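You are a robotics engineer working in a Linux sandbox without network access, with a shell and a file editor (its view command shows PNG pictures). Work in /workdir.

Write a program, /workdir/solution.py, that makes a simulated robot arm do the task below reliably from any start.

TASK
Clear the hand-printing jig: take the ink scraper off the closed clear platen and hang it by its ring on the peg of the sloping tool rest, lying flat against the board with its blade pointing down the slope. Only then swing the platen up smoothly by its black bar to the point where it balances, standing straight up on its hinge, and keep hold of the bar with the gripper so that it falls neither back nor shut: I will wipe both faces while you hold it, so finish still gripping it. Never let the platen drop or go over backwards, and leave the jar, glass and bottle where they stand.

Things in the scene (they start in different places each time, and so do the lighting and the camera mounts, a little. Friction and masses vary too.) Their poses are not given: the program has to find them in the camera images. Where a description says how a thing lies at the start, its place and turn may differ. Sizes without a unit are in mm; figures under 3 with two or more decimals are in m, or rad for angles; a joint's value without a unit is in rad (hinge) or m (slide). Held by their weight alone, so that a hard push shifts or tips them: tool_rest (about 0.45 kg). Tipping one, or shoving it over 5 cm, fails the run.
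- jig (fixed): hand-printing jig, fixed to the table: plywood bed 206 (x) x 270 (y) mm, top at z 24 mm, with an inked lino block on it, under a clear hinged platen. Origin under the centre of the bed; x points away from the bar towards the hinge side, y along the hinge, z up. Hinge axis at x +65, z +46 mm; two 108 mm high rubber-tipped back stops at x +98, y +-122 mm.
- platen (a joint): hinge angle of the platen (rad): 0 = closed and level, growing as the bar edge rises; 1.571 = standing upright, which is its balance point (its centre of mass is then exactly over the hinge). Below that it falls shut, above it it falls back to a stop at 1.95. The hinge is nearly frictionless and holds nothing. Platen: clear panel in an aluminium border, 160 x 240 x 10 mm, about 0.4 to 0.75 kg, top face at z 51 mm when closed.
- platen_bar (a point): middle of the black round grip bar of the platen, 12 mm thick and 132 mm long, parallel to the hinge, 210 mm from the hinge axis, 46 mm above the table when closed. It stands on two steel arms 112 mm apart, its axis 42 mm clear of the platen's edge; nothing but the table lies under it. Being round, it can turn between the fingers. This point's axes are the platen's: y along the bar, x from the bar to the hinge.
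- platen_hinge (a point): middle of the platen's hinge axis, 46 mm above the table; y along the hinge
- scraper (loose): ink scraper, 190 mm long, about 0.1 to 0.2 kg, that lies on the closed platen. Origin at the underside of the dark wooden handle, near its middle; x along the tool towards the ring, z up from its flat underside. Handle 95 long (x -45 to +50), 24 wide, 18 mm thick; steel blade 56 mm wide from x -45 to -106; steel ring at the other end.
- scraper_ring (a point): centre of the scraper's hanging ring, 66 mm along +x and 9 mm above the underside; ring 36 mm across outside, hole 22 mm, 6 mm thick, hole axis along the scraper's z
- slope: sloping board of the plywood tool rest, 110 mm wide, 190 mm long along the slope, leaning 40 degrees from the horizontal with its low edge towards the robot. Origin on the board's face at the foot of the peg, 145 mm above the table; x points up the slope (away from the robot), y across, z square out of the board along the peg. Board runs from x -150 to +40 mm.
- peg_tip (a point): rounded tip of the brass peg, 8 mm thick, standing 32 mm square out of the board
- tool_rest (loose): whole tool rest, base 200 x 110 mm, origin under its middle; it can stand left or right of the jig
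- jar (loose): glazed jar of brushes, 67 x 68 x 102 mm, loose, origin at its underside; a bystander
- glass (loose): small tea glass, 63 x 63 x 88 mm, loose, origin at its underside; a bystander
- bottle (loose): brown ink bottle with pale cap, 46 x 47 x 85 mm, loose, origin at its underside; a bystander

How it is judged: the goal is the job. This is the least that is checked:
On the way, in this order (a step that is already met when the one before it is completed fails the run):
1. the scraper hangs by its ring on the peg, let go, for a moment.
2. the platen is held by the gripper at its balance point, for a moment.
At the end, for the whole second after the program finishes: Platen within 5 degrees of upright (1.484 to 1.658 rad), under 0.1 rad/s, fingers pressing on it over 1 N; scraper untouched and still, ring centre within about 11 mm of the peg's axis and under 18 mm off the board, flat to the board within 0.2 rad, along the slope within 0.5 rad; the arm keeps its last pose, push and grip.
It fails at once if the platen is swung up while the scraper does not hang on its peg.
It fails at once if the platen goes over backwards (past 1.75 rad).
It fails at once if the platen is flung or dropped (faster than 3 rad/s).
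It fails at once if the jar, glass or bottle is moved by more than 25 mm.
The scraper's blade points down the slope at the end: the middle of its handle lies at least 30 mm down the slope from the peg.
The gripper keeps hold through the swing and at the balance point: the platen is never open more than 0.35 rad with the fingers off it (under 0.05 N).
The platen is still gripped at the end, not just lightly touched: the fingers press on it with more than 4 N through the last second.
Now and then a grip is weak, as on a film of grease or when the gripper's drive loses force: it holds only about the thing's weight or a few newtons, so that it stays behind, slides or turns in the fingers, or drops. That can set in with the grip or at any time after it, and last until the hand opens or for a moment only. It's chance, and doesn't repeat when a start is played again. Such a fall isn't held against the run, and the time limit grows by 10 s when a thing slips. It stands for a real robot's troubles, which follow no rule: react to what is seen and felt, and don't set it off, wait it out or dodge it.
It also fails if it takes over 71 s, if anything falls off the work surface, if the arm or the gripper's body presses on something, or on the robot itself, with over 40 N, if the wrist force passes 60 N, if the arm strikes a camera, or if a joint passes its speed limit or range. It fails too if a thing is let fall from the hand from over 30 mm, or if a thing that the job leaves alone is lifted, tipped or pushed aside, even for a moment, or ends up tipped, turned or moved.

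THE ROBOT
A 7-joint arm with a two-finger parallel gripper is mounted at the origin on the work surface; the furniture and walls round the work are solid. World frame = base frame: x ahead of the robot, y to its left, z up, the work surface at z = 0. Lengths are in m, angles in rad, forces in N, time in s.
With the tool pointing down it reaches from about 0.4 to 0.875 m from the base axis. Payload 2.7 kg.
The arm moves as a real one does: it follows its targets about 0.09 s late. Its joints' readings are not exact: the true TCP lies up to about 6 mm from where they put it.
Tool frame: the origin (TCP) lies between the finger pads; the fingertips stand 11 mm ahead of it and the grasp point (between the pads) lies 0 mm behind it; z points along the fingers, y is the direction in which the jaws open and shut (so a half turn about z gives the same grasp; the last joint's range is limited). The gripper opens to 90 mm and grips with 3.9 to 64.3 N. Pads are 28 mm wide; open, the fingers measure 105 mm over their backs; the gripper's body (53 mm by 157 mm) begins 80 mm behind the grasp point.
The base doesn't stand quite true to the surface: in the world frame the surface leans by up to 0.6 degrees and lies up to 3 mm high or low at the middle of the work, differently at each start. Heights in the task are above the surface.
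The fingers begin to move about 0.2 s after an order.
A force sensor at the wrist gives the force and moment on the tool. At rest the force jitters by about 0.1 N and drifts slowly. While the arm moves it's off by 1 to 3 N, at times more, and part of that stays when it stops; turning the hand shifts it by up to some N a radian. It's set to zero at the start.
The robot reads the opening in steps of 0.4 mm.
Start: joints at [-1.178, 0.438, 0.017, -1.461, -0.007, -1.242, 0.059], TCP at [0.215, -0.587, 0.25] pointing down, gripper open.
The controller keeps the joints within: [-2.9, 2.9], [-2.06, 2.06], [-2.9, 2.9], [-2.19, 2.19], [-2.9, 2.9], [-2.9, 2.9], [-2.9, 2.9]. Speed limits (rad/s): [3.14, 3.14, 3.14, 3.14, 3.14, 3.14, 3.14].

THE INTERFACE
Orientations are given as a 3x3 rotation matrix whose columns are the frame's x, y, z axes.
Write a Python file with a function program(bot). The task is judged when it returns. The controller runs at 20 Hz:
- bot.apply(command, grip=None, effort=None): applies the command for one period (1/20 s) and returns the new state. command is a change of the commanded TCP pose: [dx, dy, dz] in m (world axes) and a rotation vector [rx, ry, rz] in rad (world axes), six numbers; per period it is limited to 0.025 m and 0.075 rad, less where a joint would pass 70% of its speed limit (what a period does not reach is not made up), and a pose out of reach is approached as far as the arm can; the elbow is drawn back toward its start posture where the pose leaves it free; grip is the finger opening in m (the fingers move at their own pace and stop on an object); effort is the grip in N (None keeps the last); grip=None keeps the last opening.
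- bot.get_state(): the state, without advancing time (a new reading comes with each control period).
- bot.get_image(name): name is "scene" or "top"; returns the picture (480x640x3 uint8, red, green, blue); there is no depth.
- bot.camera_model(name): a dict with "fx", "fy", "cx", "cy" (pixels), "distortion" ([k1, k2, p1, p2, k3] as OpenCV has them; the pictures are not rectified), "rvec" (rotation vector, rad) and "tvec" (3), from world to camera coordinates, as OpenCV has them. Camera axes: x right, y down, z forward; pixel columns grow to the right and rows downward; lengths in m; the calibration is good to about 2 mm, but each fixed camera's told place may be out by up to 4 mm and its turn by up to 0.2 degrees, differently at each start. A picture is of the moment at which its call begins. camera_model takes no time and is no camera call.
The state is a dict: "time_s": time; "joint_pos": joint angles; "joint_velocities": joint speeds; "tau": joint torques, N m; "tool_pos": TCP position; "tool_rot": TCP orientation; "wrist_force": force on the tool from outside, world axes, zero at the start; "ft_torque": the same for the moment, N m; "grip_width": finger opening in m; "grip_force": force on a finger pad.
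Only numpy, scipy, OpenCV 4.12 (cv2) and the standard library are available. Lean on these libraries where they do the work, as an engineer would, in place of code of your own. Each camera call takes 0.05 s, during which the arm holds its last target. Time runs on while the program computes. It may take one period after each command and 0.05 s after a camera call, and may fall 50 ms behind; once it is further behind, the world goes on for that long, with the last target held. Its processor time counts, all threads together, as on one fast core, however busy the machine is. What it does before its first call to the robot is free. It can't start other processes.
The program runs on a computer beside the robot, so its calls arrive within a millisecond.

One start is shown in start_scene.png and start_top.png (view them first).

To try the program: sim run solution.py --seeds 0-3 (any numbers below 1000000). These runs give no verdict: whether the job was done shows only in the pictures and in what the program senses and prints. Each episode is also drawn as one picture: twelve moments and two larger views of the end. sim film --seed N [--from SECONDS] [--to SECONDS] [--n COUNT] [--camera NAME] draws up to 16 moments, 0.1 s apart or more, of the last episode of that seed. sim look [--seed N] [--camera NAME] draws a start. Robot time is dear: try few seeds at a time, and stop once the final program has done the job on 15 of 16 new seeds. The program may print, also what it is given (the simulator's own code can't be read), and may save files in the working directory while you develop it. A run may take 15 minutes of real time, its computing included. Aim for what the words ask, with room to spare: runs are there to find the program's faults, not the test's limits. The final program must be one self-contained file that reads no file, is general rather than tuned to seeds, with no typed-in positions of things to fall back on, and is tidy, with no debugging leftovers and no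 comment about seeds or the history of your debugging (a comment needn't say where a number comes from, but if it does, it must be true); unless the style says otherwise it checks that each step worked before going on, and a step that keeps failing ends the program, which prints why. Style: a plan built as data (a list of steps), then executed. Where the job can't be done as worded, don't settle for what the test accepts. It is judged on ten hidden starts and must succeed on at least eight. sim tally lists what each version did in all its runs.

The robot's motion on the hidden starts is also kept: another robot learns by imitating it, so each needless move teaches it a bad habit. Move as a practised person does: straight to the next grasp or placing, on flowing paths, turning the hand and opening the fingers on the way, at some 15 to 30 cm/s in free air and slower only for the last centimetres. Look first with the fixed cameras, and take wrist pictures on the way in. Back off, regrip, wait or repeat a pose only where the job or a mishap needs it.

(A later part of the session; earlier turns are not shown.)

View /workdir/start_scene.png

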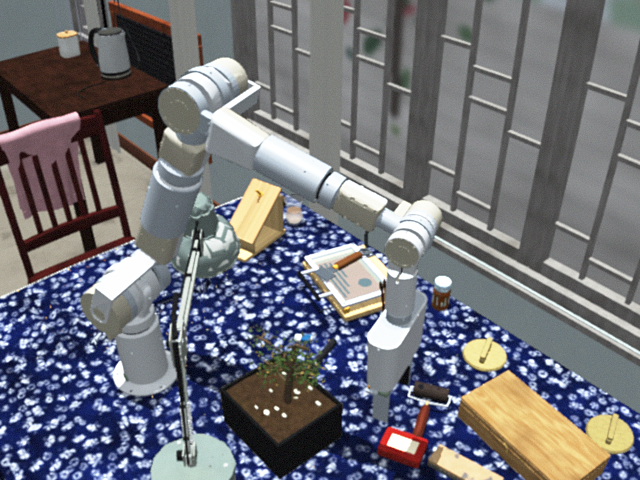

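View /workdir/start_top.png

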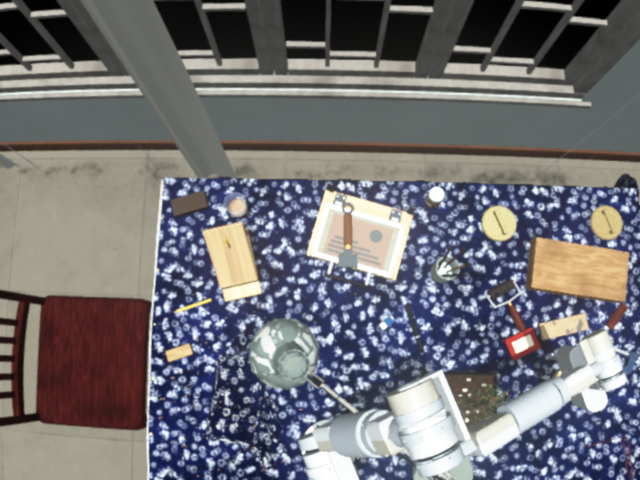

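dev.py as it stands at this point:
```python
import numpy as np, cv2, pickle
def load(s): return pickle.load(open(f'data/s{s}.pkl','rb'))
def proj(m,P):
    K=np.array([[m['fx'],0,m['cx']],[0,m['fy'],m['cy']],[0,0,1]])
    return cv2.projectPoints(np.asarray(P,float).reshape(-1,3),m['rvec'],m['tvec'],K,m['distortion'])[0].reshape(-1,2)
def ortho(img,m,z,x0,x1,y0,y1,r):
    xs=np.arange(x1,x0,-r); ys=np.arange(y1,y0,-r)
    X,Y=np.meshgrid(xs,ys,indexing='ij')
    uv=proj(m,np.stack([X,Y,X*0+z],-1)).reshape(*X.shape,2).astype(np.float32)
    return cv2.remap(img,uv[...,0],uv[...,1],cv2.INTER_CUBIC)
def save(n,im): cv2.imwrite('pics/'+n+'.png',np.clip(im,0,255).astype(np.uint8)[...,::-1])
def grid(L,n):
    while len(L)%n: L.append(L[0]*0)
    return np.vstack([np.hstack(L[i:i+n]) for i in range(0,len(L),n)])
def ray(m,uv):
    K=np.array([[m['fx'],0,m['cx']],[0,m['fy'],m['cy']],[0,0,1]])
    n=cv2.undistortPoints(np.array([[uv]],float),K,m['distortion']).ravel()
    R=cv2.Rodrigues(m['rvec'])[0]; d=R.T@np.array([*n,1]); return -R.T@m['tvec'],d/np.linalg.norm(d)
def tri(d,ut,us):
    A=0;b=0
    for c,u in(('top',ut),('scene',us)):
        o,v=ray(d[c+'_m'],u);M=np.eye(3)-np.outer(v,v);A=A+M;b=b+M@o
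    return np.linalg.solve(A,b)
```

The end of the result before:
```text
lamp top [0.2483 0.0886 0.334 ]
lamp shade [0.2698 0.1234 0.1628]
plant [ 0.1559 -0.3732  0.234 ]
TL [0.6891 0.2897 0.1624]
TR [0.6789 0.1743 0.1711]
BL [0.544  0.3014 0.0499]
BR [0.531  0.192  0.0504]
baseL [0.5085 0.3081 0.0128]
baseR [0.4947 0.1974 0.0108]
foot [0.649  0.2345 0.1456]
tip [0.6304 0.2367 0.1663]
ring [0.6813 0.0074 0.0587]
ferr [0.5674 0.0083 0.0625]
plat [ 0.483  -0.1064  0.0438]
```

```bash
cd /workdir; cat > vis.py <<'E'
import cv2
import numpy as np
from scipy.optimize import least_squares
from scipy.spatial.transform import Rotation

cv2.setNumThreads(1)
MM = 1e-3
X, Y, Z = np.eye(3)


def pose(position=(0, 0, 0), rotvec=(0, 0, 0)):
    T = np.eye(4)
    T[:3, :3] = cv2.Rodrigues(np.array(rotvec, float))[0]
    T[:3, 3] = position
    return T


def at(T, points):
    return np.asarray(points, float) @ T[:3, :3].T + T[:3, 3]


def unit(v):
    return v / np.linalg.norm(v, axis=-1, keepdims=True)


class Camera:
    def __init__(self, model):
        self.K = np.array([[model["fx"], 0, model["cx"]], [0, model["fy"], model["cy"]], [0, 0, 1]])
        self.distortion = np.array(model["distortion"], float)
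        self.rvec, self.tvec = np.array(model["rvec"], float), np.array(model["tvec"], float)
        self.T = pose(self.tvec, self.rvec)
        self.centre = np.linalg.inv(self.T)[:3, 3]
        self.image = None

    def project(self, points):
        points = np.asarray(points, float)
        uv = cv2.projectPoints(points.reshape(-1, 3), self.rvec, self.tvec, self.K, self.distortion)[0]
        return uv.reshape(points.shape[:-1] + (2,))

    def sample(self, uv):
        return cv2.remap(self.image, uv.astype(np.float32), None, cv2.INTER_CUBIC, borderMode=cv2.BORDER_REPLICATE)

    def rectify(self, plane, cell, size):
        H = (self.T @ plane)[:3, [0, 1, 3]] * [cell, cell, 1]
        uv = cv2.initUndistortRectifyMap(self.K, self.distortion, np.linalg.inv(H), np.eye(3), size, cv2.CV_32FC2)[0]
        return self.sample(uv)


def edges(corners, channel, closed=False, spacing=6):
    c = np.array(corners, float)
    rows = []
    for a, b in zip(c, np.roll(c, -1, 0) if closed else c[1:]):
        length = np.linalg.norm(b - a)
        for s in np.linspace(4, length - 4, max(2, int(length / spacing))):
            rows.append([*(a + (b - a) * s / length) * MM, *(b - a) / length, *channel])
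    return np.array(rows)


def rectangle(x0, x1, y0, y1, z):
    return [(x0, y0, z), (x1, y0, z), (x1, y1, z), (x0, y1, z)]


def find_edges(cam, T, model, reach):
    uv = cam.project(at(T, model[:, :3]))
    along = unit(cam.project(at(T, model[:, :3] + MM * model[:, 3:6])) - uv)
    inward = along[:, ::-1] * [1, -1]
    steps = np.arange(-reach - 0.75, reach + 0.8, 0.25)
    profile = np.einsum("nkc,nc->nk", cam.sample(uv[:, None] + steps[:, None] * inward[:, None]), model[:, 6:])
    rise = profile[:, 4:] - profile[:, :-4]
    k = 1 + np.argmax(rise[:, 1:-1], 1)
    a, b, c = (rise[np.arange(len(k)), k + i] for i in (-1, 0, 1))
    offset = steps[k + 2] + 0.125 * (c - a) / np.maximum(2 * b - a - c, 1e-6)
    ok = (b > 12) & (b >= a) & (b >= c)
    return model[ok, :3], (uv + offset[:, None] * inward)[ok], inward[ok]


def fit_edges(views, T0, freedom, reaches):
    free = np.flatnonzero(freedom)
    scale = np.diag(freedom)[:, free]
    def moved(p):
        d = scale @ p
        return T0 @ pose(d[:3], d[3:])
    def misses(p):
        T = moved(p)
        return np.concatenate([np.sum((cam.project(at(T, P)) - uv) * n, 1) for cam, (P, uv, n) in found if len(P)] + [0.5 * p])
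    p = np.zeros(len(free))
    for reach in reaches:
        found = [(cam, find_edges(cam, moved(p), model, reach)) for cam, model in views]
        p = least_squares(misses, p, loss="soft_l1", f_scale=0.15 * reach, max_nfev=8).x
    support = np.sum(np.abs(misses(p)[:-len(p)]) < 0.8) / sum(len(m) for _, m in views)
    return moved(p), support

WOOD, LIGHT, DARK, WHITE = (1, 0, -0.6), (0.4, 0.6, 0), (-0.4, -0.6, 0), (0,0,1)
JIG = np.vstack([
    edges(rectangle(-103, 103, -135, 135, 24), WOOD, True, 8),
    edges(rectangle(-87, 41, -104, 104, 51), DARK, True, 8),
    edges([(-138,52,50),(-106,52,50)],LIGHT),edges([(-106,60,50),(-138,60,50)],LIGHT),
    edges([(-138,-60,50),(-106,-60,50)],LIGHT),edges([(-106,-52,50),(-138,-52,50)],LIGHT)])
SLOPE = pose((0, 0, 0.145), -np.radians(40) * Y)
BOARD = at(SLOPE, np.array(rectangle(-150, 40, -55, 55, 0)) * MM) / MM
REST = np.vstack([edges(BOARD, WOOD, False, 4), edges([(-120,55,10),(-152,55,10),(-152,-55,10),(-120,-55,10)], WOOD, False, 4)])

def search(feature, origin, cell, patches, yaws, n):
    best = (-np.inf, None)
    for yaw in yaws:
        t = np.zeros((2 * n + 1, 2 * n + 1), np.float32)
        for corners, value in patches:
            xy = at(pose(rotvec=yaw * Z), np.array(corners) * MM)[:, :2] / cell + n
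            cv2.fillConvexPoly(t, np.int32(np.round(xy * 16)), value, shift=4)
        t = np.where(t > 0, t / t[t > 0].sum(), t / -t[t < 0].sum())
        _, score, _, (i, j) = cv2.minMaxLoc(cv2.filter2D(feature, -1, t, borderType=cv2.BORDER_REPLICATE))
        if score > best[0]:
            best = score, pose((origin[0] + i * cell, origin[1] + j * cell, 0), yaw * Z)
    return best

def locate(cam, z, patches, model, n):
    origin = (0.25, -0.7, z)
    v = cam.rectify(pose(origin), 0.005, (140, 280))
    f = ((v[..., 0] > 110) & (v[..., 0] > v[..., 2] - 4)).astype(np.float32)
    sc, T = search(f, origin, 0.005, patches, np.radians(np.arange(-60, 61, 4)), n)
    T2, sup = fit_edges([(cam, model)], T, [.02, .02, 0, 0, 0, .1], (4, 2.5, 1.5))
    return T2, sup, sc, T
def find_jig(cam): return locate(cam, .024, [(rectangle(-123,123,-155,155,0),-1),(rectangle(-103,103,-135,135,0),1)], JIG, 40)
def find_rest(cam): return locate(cam, .09, [(rectangle(-180,65,-80,80,0),-1),(rectangle(-160,45,-58,58,0),1)], REST, 40)
E
cat > t1.py <<'E'
from dev import *; from vis import *; import time
np.set_printoptions(precision=3,suppress=True)
A=[];B=[];C=[]
for s in range(12):
    d=load(s); c=Camera(d['top_m']); c.image=d['top'][0].astype(np.float32)
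    t=time.process_time(); J=find_jig(c); R=find_rest(c); t=time.process_time()-t
    f=lambda r:(r[0][:2,3],round(np.degrees(np.arctan2(r[0][1,0],r[0][0,0])),1).item(),np.array(r[1:3]),(r[0]-r[3])[:2,3]*1e3)
    print(s,*f(J),'bar',at(J[0],(-.145,0,0))[:2],'|',*f(R),round(t,2))
    A.append(c.rectify(J[0]@pose((-.18,-.16,.051)),.0005,(640,640)))
    B.append(c.rectify(R[0]@SLOPE@pose((-.24,-.08,0)),.0005,(640,320)))
    C.append(c.rectify(R[0]@pose((-.2,-.08,.01)),.0005,(640,320)))
def g(im):
    im=im.copy(); im[::40,::4]=(255,0,0); im[::4,::40]=(255,0,0); return im
save('a',np.hstack([g(np.mean(A,0)),np.vstack([g(np.mean(B,0)),g(np.mean(C,0))])]))
save('b',grid([g(b) for b in B],3))
E
python3 t1.py
```

View /workdir/pics/a.png

View /workdir/pics/b.png

```text
0 [0.617 0.076] 8.0 [0.723 0.821] [1.946 0.563] bar [0.473 0.055] | [ 0.563 -0.367] -15.1 [0.518 0.804] [-1.558 -6.874] 0.2
1 [ 0.598 -0.057] -0.3 [0.623 0.849] [ 3.188 -2.206] bar [ 0.453 -0.057] | [0.577 0.319] 1.5 [0.677 0.829] [2.193 4.056] 0.18
2 [0.603 0.007] 1.2 [0.673 0.811] [-1.517 -2.876] bar [0.459 0.004] | [ 0.599 -0.345] -10.5 [0.506 0.801] [-1.214 -0.284] 0.16
3 [0.642 0.023] 1.7 [0.795 0.77 ] [ 1.625 -2.374] bar [0.497 0.018] | [ 0.645 -0.307] -0.2 [0.756 0.833] [-4.562  3.262] 0.17
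4 [0.576 0.108] 2.7 [0.755 0.891] [ 0.825 -1.626] bar [0.431 0.102] | [0.596 0.343] -0.8 [0.738 0.858] [0.834 2.687] 0.17
5 [ 0.611 -0.045] -13.7 [0.845 0.874] [0.771 0.225] bar [ 0.47 -0.01] | [ 0.613 -0.342] -8.0 [0.86  0.811] [-2.337 -6.523] 0.16
6 [ 0.636 -0.063] -7.5 [0.759 0.896] [0.631 2.081] bar [ 0.492 -0.044] | [ 0.633 -0.325] 7.9 [0.36  0.836] [-2.111  5.383] 0.17
7 [ 0.62  -0.025] -18.9 [0.868 0.897] [-0.348 -0.072] bar [0.483 0.022] | [0.655 0.235] -6.4 [0.518 0.863] [-0.421  0.415] 0.17
8 [0.614 0.097] 5.1 [0.841 0.853] [-1.411  2.24 ] bar [0.469 0.084] | [ 0.573 -0.331] -7.3 [0.537 0.825] [2.826 4.27 ] 0.17
9 [0.607 0.006] 6.6 [0.645 0.871] [1.56 0.88] bar [ 0.463 -0.011] | [ 0.478 -0.37 ] -11.9 [0.646 0.837] [-2.302  5.43 ] 0.19
10 [ 0.598 -0.114] -15.2 [0.659 0.841] [-1.585  1.434] bar [ 0.458 -0.076] | [0.602 0.274] -5.2 [0.415 0.884] [-2.803 -1.172] 0.16
11 [ 0.572 -0.058] -20.7 [0.65 0.82] [1.523 1.859] bar [ 0.436 -0.007] | [0.638 0.276] 0.7 [0.707 0.841] [-1.974 -4.049] 0.17
```

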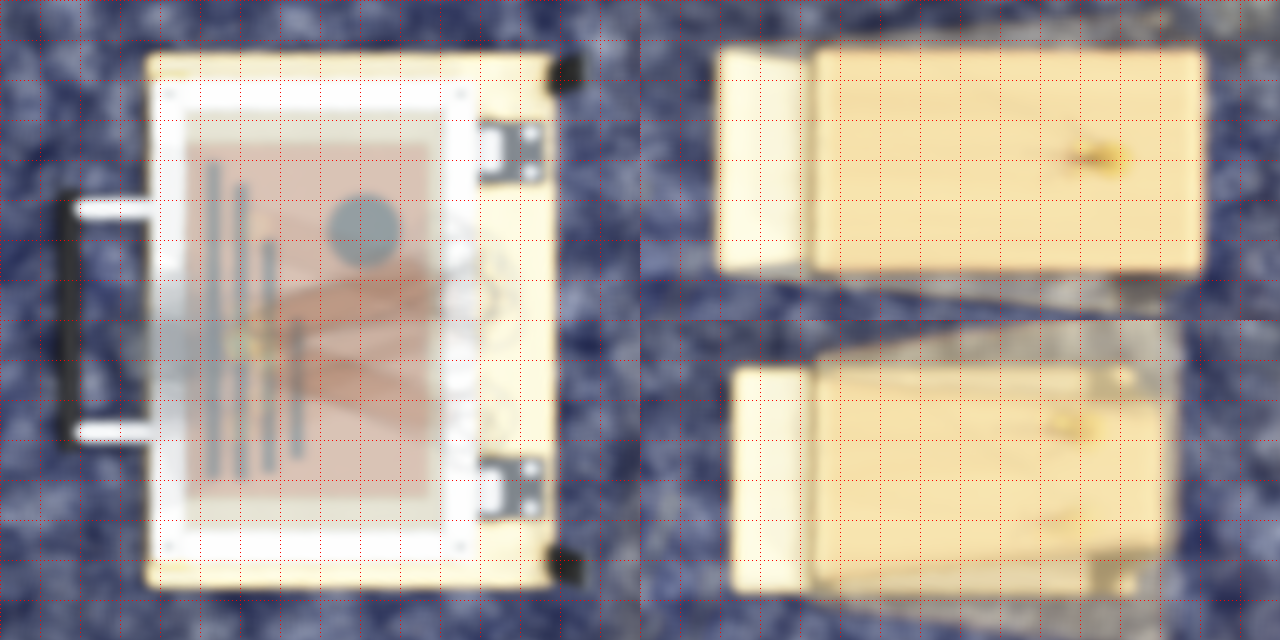

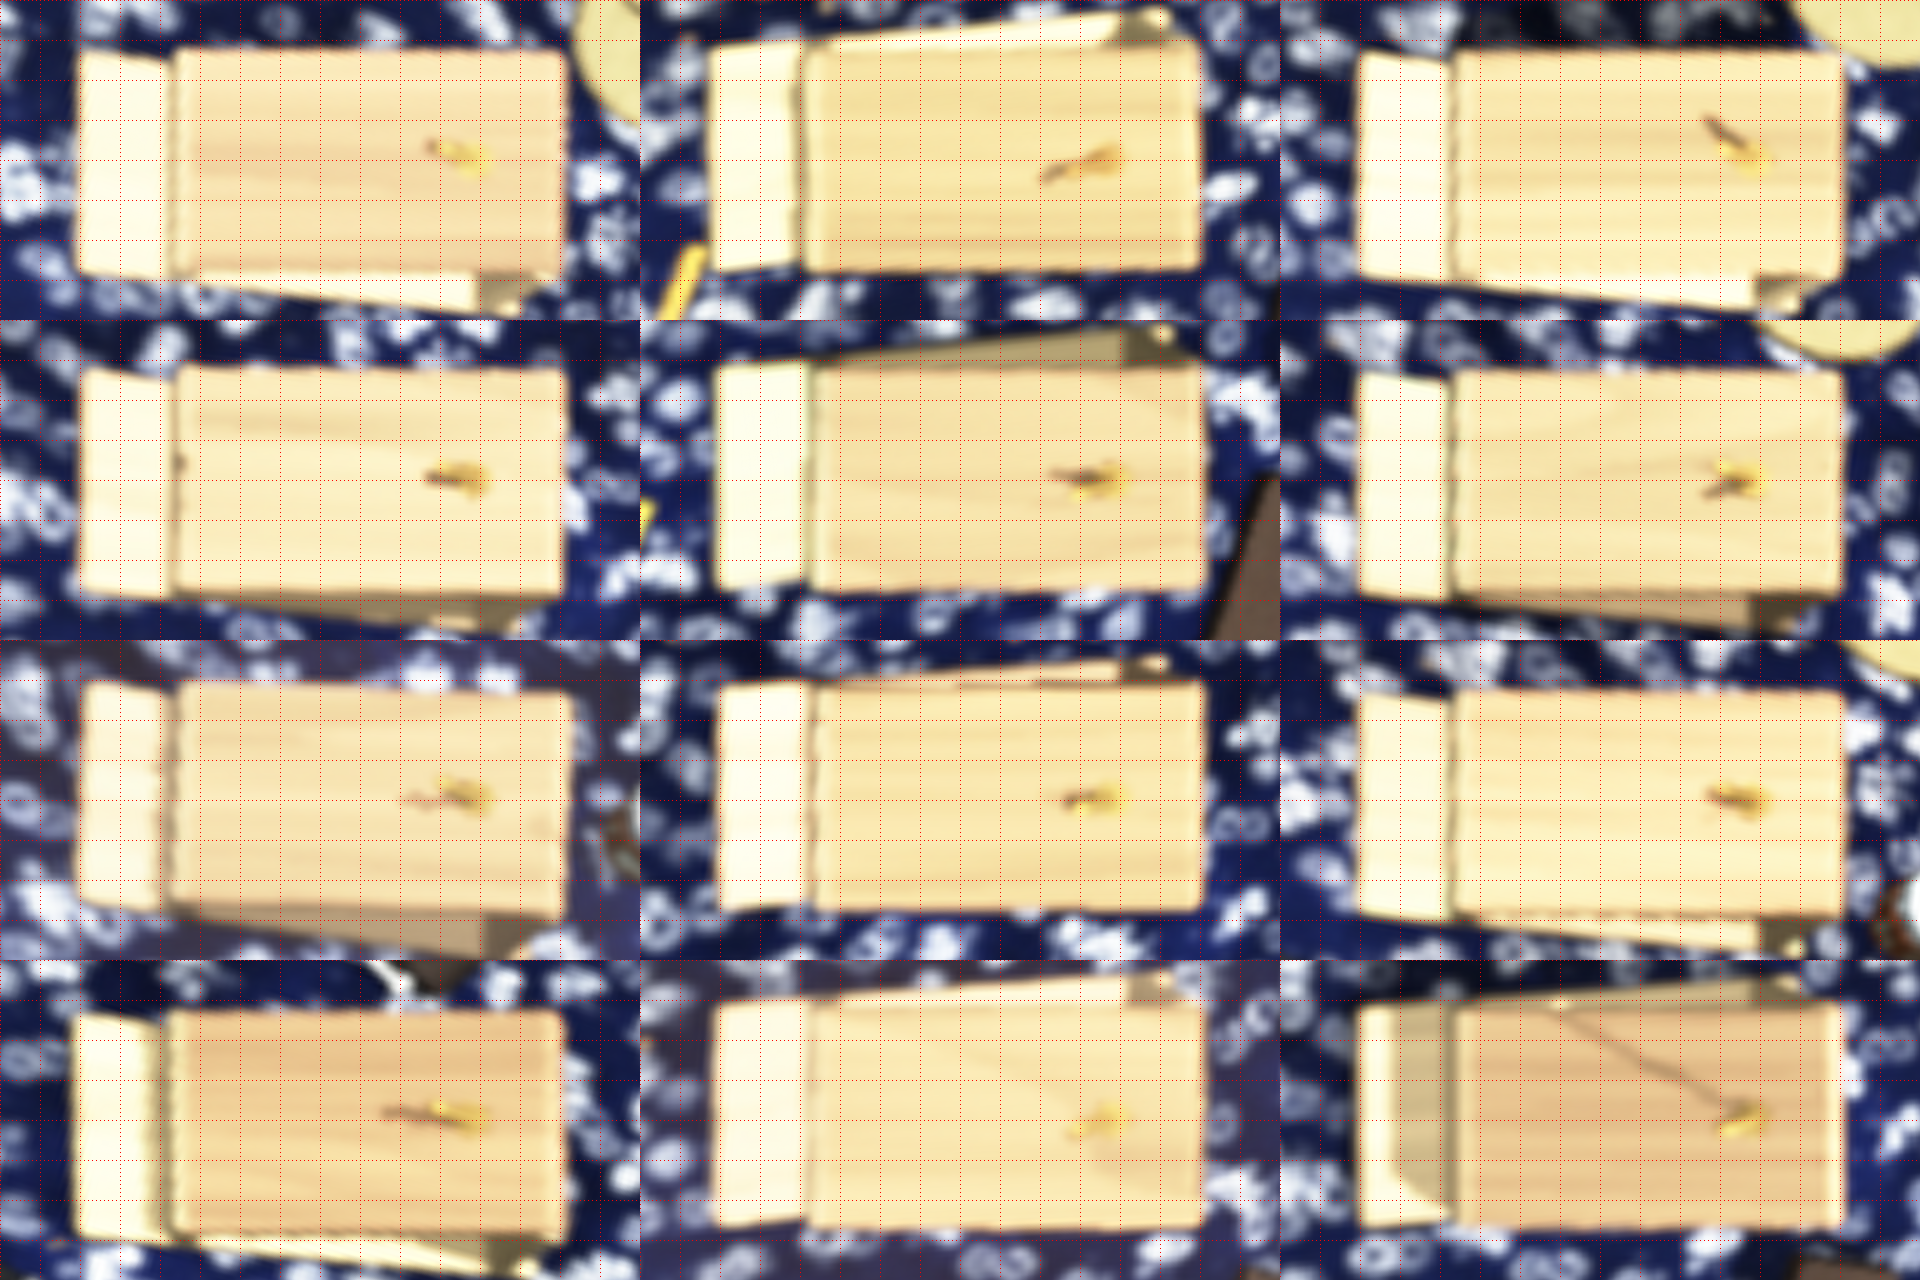

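```bash
cd /workdir; python3 - <<'E'
s=open('vis.py').read()
s=s[:s.index('BOARD = ')]+'''
def box(x, y, z):
    return np.array([(a, b, c) for a in x for b in y for c in z], float)

REST_CORNERS = np.vstack([box((-149, 51), (-55, 55), (0, 10)),
                          at(SLOPE, box((-150, 40), (-55, 55), (-10, 0)) * MM) / MM])

def rest_outline(cam, rest):
    uv = cam.project(at(rest, REST_CORNERS * MM)).astype(np.float32)
    rows = []
    for first, keep in ((0, lambda a, b: a[2] < 5 and b[2] < 5 or a[0] < 0 and b[0] < 0 and a[2]==b[2]), (8, None)):
        pass
    eye = at(np.linalg.inv(rest), cam.centre)
    end = -10 if at(np.linalg.inv(SLOPE), eye)[0] > 0.04 else 0
    board = lambda *c: at(SLOPE, np.array(c) * MM) / MM
    lines = [board((40, -55, end), (40, 55, end)), [(-149, 55, 0), (-149, -55, 0)]]
    if eye[1] < 0:
        lines += [board((40, 55, 0), (-150, 55, 0)), [(-149, -55, 0), (45, -55, 0)], [(-120, 55, 10), (-149, 55, 10)]]
    else:
        lines += [board((-150, -55, 0), (40, -55, 0)), [(45, 55, 0), (-149, 55, 0)], [(-149, -55, 10), (-120, -55, 10)]]
    return np.vstack([edges(l, WOOD, False, 4) for l in lines])

def circle(centre, r, channel, angles):
    c, s = np.cos(angles), np.sin(angles)
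    return np.c_[(centre + r * np.c_[c, s, 0 * c]) * MM, -s, c, 0 * c, np.tile(channel, (len(c), 1))]

BROWN=(1,-1.5,0)
SCRAPER = np.vstack([edges(rectangle(-45,50,-12,12,9),BROWN,True,4),
    edges([(-72,28,2),(-106,28,2),(-106,-28,2),(-72,-28,2)],DARK,False,4),
    circle((66,0,9),18,DARK,np.linspace(-2.2,2.2,20)),circle((66,0,9),11,LIGHT,np.linspace(-3,3,20))])
'''+s[s.index('def search'):].replace("fit_edges([(cam, model)]","fit_edges([(cam, model(cam,T@pose((0,0,0))) if callable(model) else model)]").replace(', REST, 40',', rest_outline, 40')+'''
def find_scraper(cam, jig):
    origin = jig[:3,3]+(-.16,-.16,.06)
    v=cam.rectify(pose(origin),.004,(80,80))
    f=np.clip((v@np.float32(BROWN)+20)/20,0,1)
    sc,T=search(f,origin,.004,[(rectangle(-55,60,-22,22,0),-1),(rectangle(-45,50,-10,10,0),1)],np.radians(np.arange(-90,90,4)),17)
    T[2,3]=.051
    T2,sup=fit_edges([(cam,SCRAPER)],T,[.02, .02, 0, 0, 0, .1], (2.5, 1.5,1))
    return T2,sup,sc,T
'''
open('vis.py','w').write(s)
E
cat > t1.py <<'E'
from dev import *; from vis import *; import time
np.set_printoptions(precision=3,suppress=True)
A=[];B=[];C=[];D=[]
for s in range(12):
    d=load(s); c=Camera(d['top_m']); c.image=d['top'][0].astype(np.float32)
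    e=Camera(d['scene_m']); e.image=d['scene'][0].astype(np.float32)
    t=time.process_time(); J=find_jig(c); R=find_rest(c); S=find_scraper(c,J[0]); t=time.process_time()-t
    f=lambda r:(r[0][:2,3],round(np.degrees(np.arctan2(r[0][1,0],r[0][0,0])),1).item(),np.array(r[1:3]),(r[0]-r[3])[:2,3]*1e3)
    print(s,*f(S),'|',*f(R),round(t,2))
    A.append(c.rectify(S[0]@pose((-.16,-.08,.009)),.0005,(640,320)))
    B.append(c.rectify(R[0]@SLOPE@pose((-.24,-.08,0)),.0005,(640,320)))
    S2,sup=fit_edges([(e,SCRAPER)],S[0],[.01,.01,.01,0,0,0],(4,2.5,1.5)); print('   ',(S2-S[0])[:3,3]*1e3,sup)
    D.append(e.rectify(S2@pose((-.16,-.08,.009)),.0005,(640,320)))
    if R[0][1,3]>0:
        R2,sup=fit_edges([(e,rest_outline(e,R[0]))],R[0],[.01,.01,.01,0,0,0],(5,2.5,1.5)); print('   ',(R2-R[0])[:3,3]*1e3,sup)
        C.append(e.rectify(R2@SLOPE@pose((-.24,-.08,0)),.0005,(640,320)))
def g(im):
    im=im.copy(); im[::40,::4]=(255,0,0); im[::4,::40]=(255,0,0); return im
save('a',grid([g(np.mean(x,0)) for x in (A,D,B,C)],2))
save('b',grid([g(b) for b in B+C],3))
E
python3 t1.py
```

View /workdir/pics/a.png

View /workdir/pics/b.png

```text
0 [0.609 0.107] 21.4 [0.742 0.662] [ 3.643 -0.23 ] | [ 0.56  -0.365] -14.4 [0.949 0.804] [-4.924 -5.296] 0.22
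    [-3.223 -4.144 12.709] 0.4609375
1 [ 0.584 -0.063] -5.2 [0.805 0.694] [ 1.621 -1.419] | [0.571 0.318] 1.1 [0.84  0.829] [-3.932  3.177] 0.2
    [15.052  2.89  -6.929] 0.421875
    [10.744  2.661 -1.93 ] 0.7307692307692307
2 [0.596 0.024] -24.9 [0.82  0.718] [-3.104  0.556] | [ 0.596 -0.344] -10.5 [0.923 0.801] [-4.498  1.362] 0.2
    [ 2.795 14.815 -5.615] 0.578125
3 [0.624 0.017] -17.7 [0.844 0.696] [-2.063  2.246] | [ 0.643 -0.307] 0.7 [0.955 0.833] [-7.429  2.96 ] 0.19
    [ 1.323  4.343 -1.976] 0.4140625
4 [0.568 0.098] -16.0 [0.812 0.777] [-3.373  1.838] | [0.592 0.343] -1.1 [0.942 0.858] [-3.174  2.592] 0.21
    [3.989 4.463 0.436] 0.4453125
    [ 6.379 10.274 -1.613] 0.5064102564102564
5 [ 0.59  -0.049] -39.8 [0.805 0.768] [-4.98   3.837] | [ 0.609 -0.341] -7.9 [0.968 0.811] [-5.549 -5.828] 0.19
    [ 0.644 -0.147 -2.729] 0.4609375
6 [ 0.637 -0.053] -17.5 [0.844 0.414] [-2.636  2.363] | [ 0.631 -0.325] 10.6 [0.84  0.836] [-3.751  4.598] 0.22
    [ 7.4   10.824 -0.115] 0.5078125
7 [0.615 0.008] -0.2 [0.781 0.754] [-0.501  0.707] | [0.651 0.236] -6.3 [0.955 0.863] [-3.88  0.87] 0.22
    [-1.319 -1.128  1.396] 0.34375
    [ 7.581 13.785 -8.633] 0.8269230769230769
8 [0.61  0.088] -2.4 [0.758 0.766] [ 0.844 -0.801] | [ 0.569 -0.33 ] -7.4 [0.949 0.825] [-0.56   4.917] 0.22
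    [12.397  1.494  0.049] 0.359375
9 [0.597 0.038] 31.1 [0.852 0.749] [2.835 0.471] | [ 0.474 -0.368] -12.1 [0.788 0.837] [-6.454  6.733] 0.23
    [ 29.662  44.099 -34.403] 0.6796875
10 [ 0.582 -0.139] 5.0 [0.773 0.625] [-0.359  2.114] | [0.597 0.274] -4.9 [0.891 0.884] [-7.683 -1.315] 0.24
    [ 21.037  15.727 -13.349] 0.3828125
    [6.216 2.491 5.52 ] 0.8141025641025641
11 [ 0.568 -0.021] -41.8 [0.852 0.714] [-3.964  1.601] | [0.635 0.275] 0.3 [0.968 0.841] [-5.21  -5.107] 0.23
    [ 8.005  6.734 -6.873] 0.4609375
    [  7.557   8.857 -12.194] 0.6538461538461539
```

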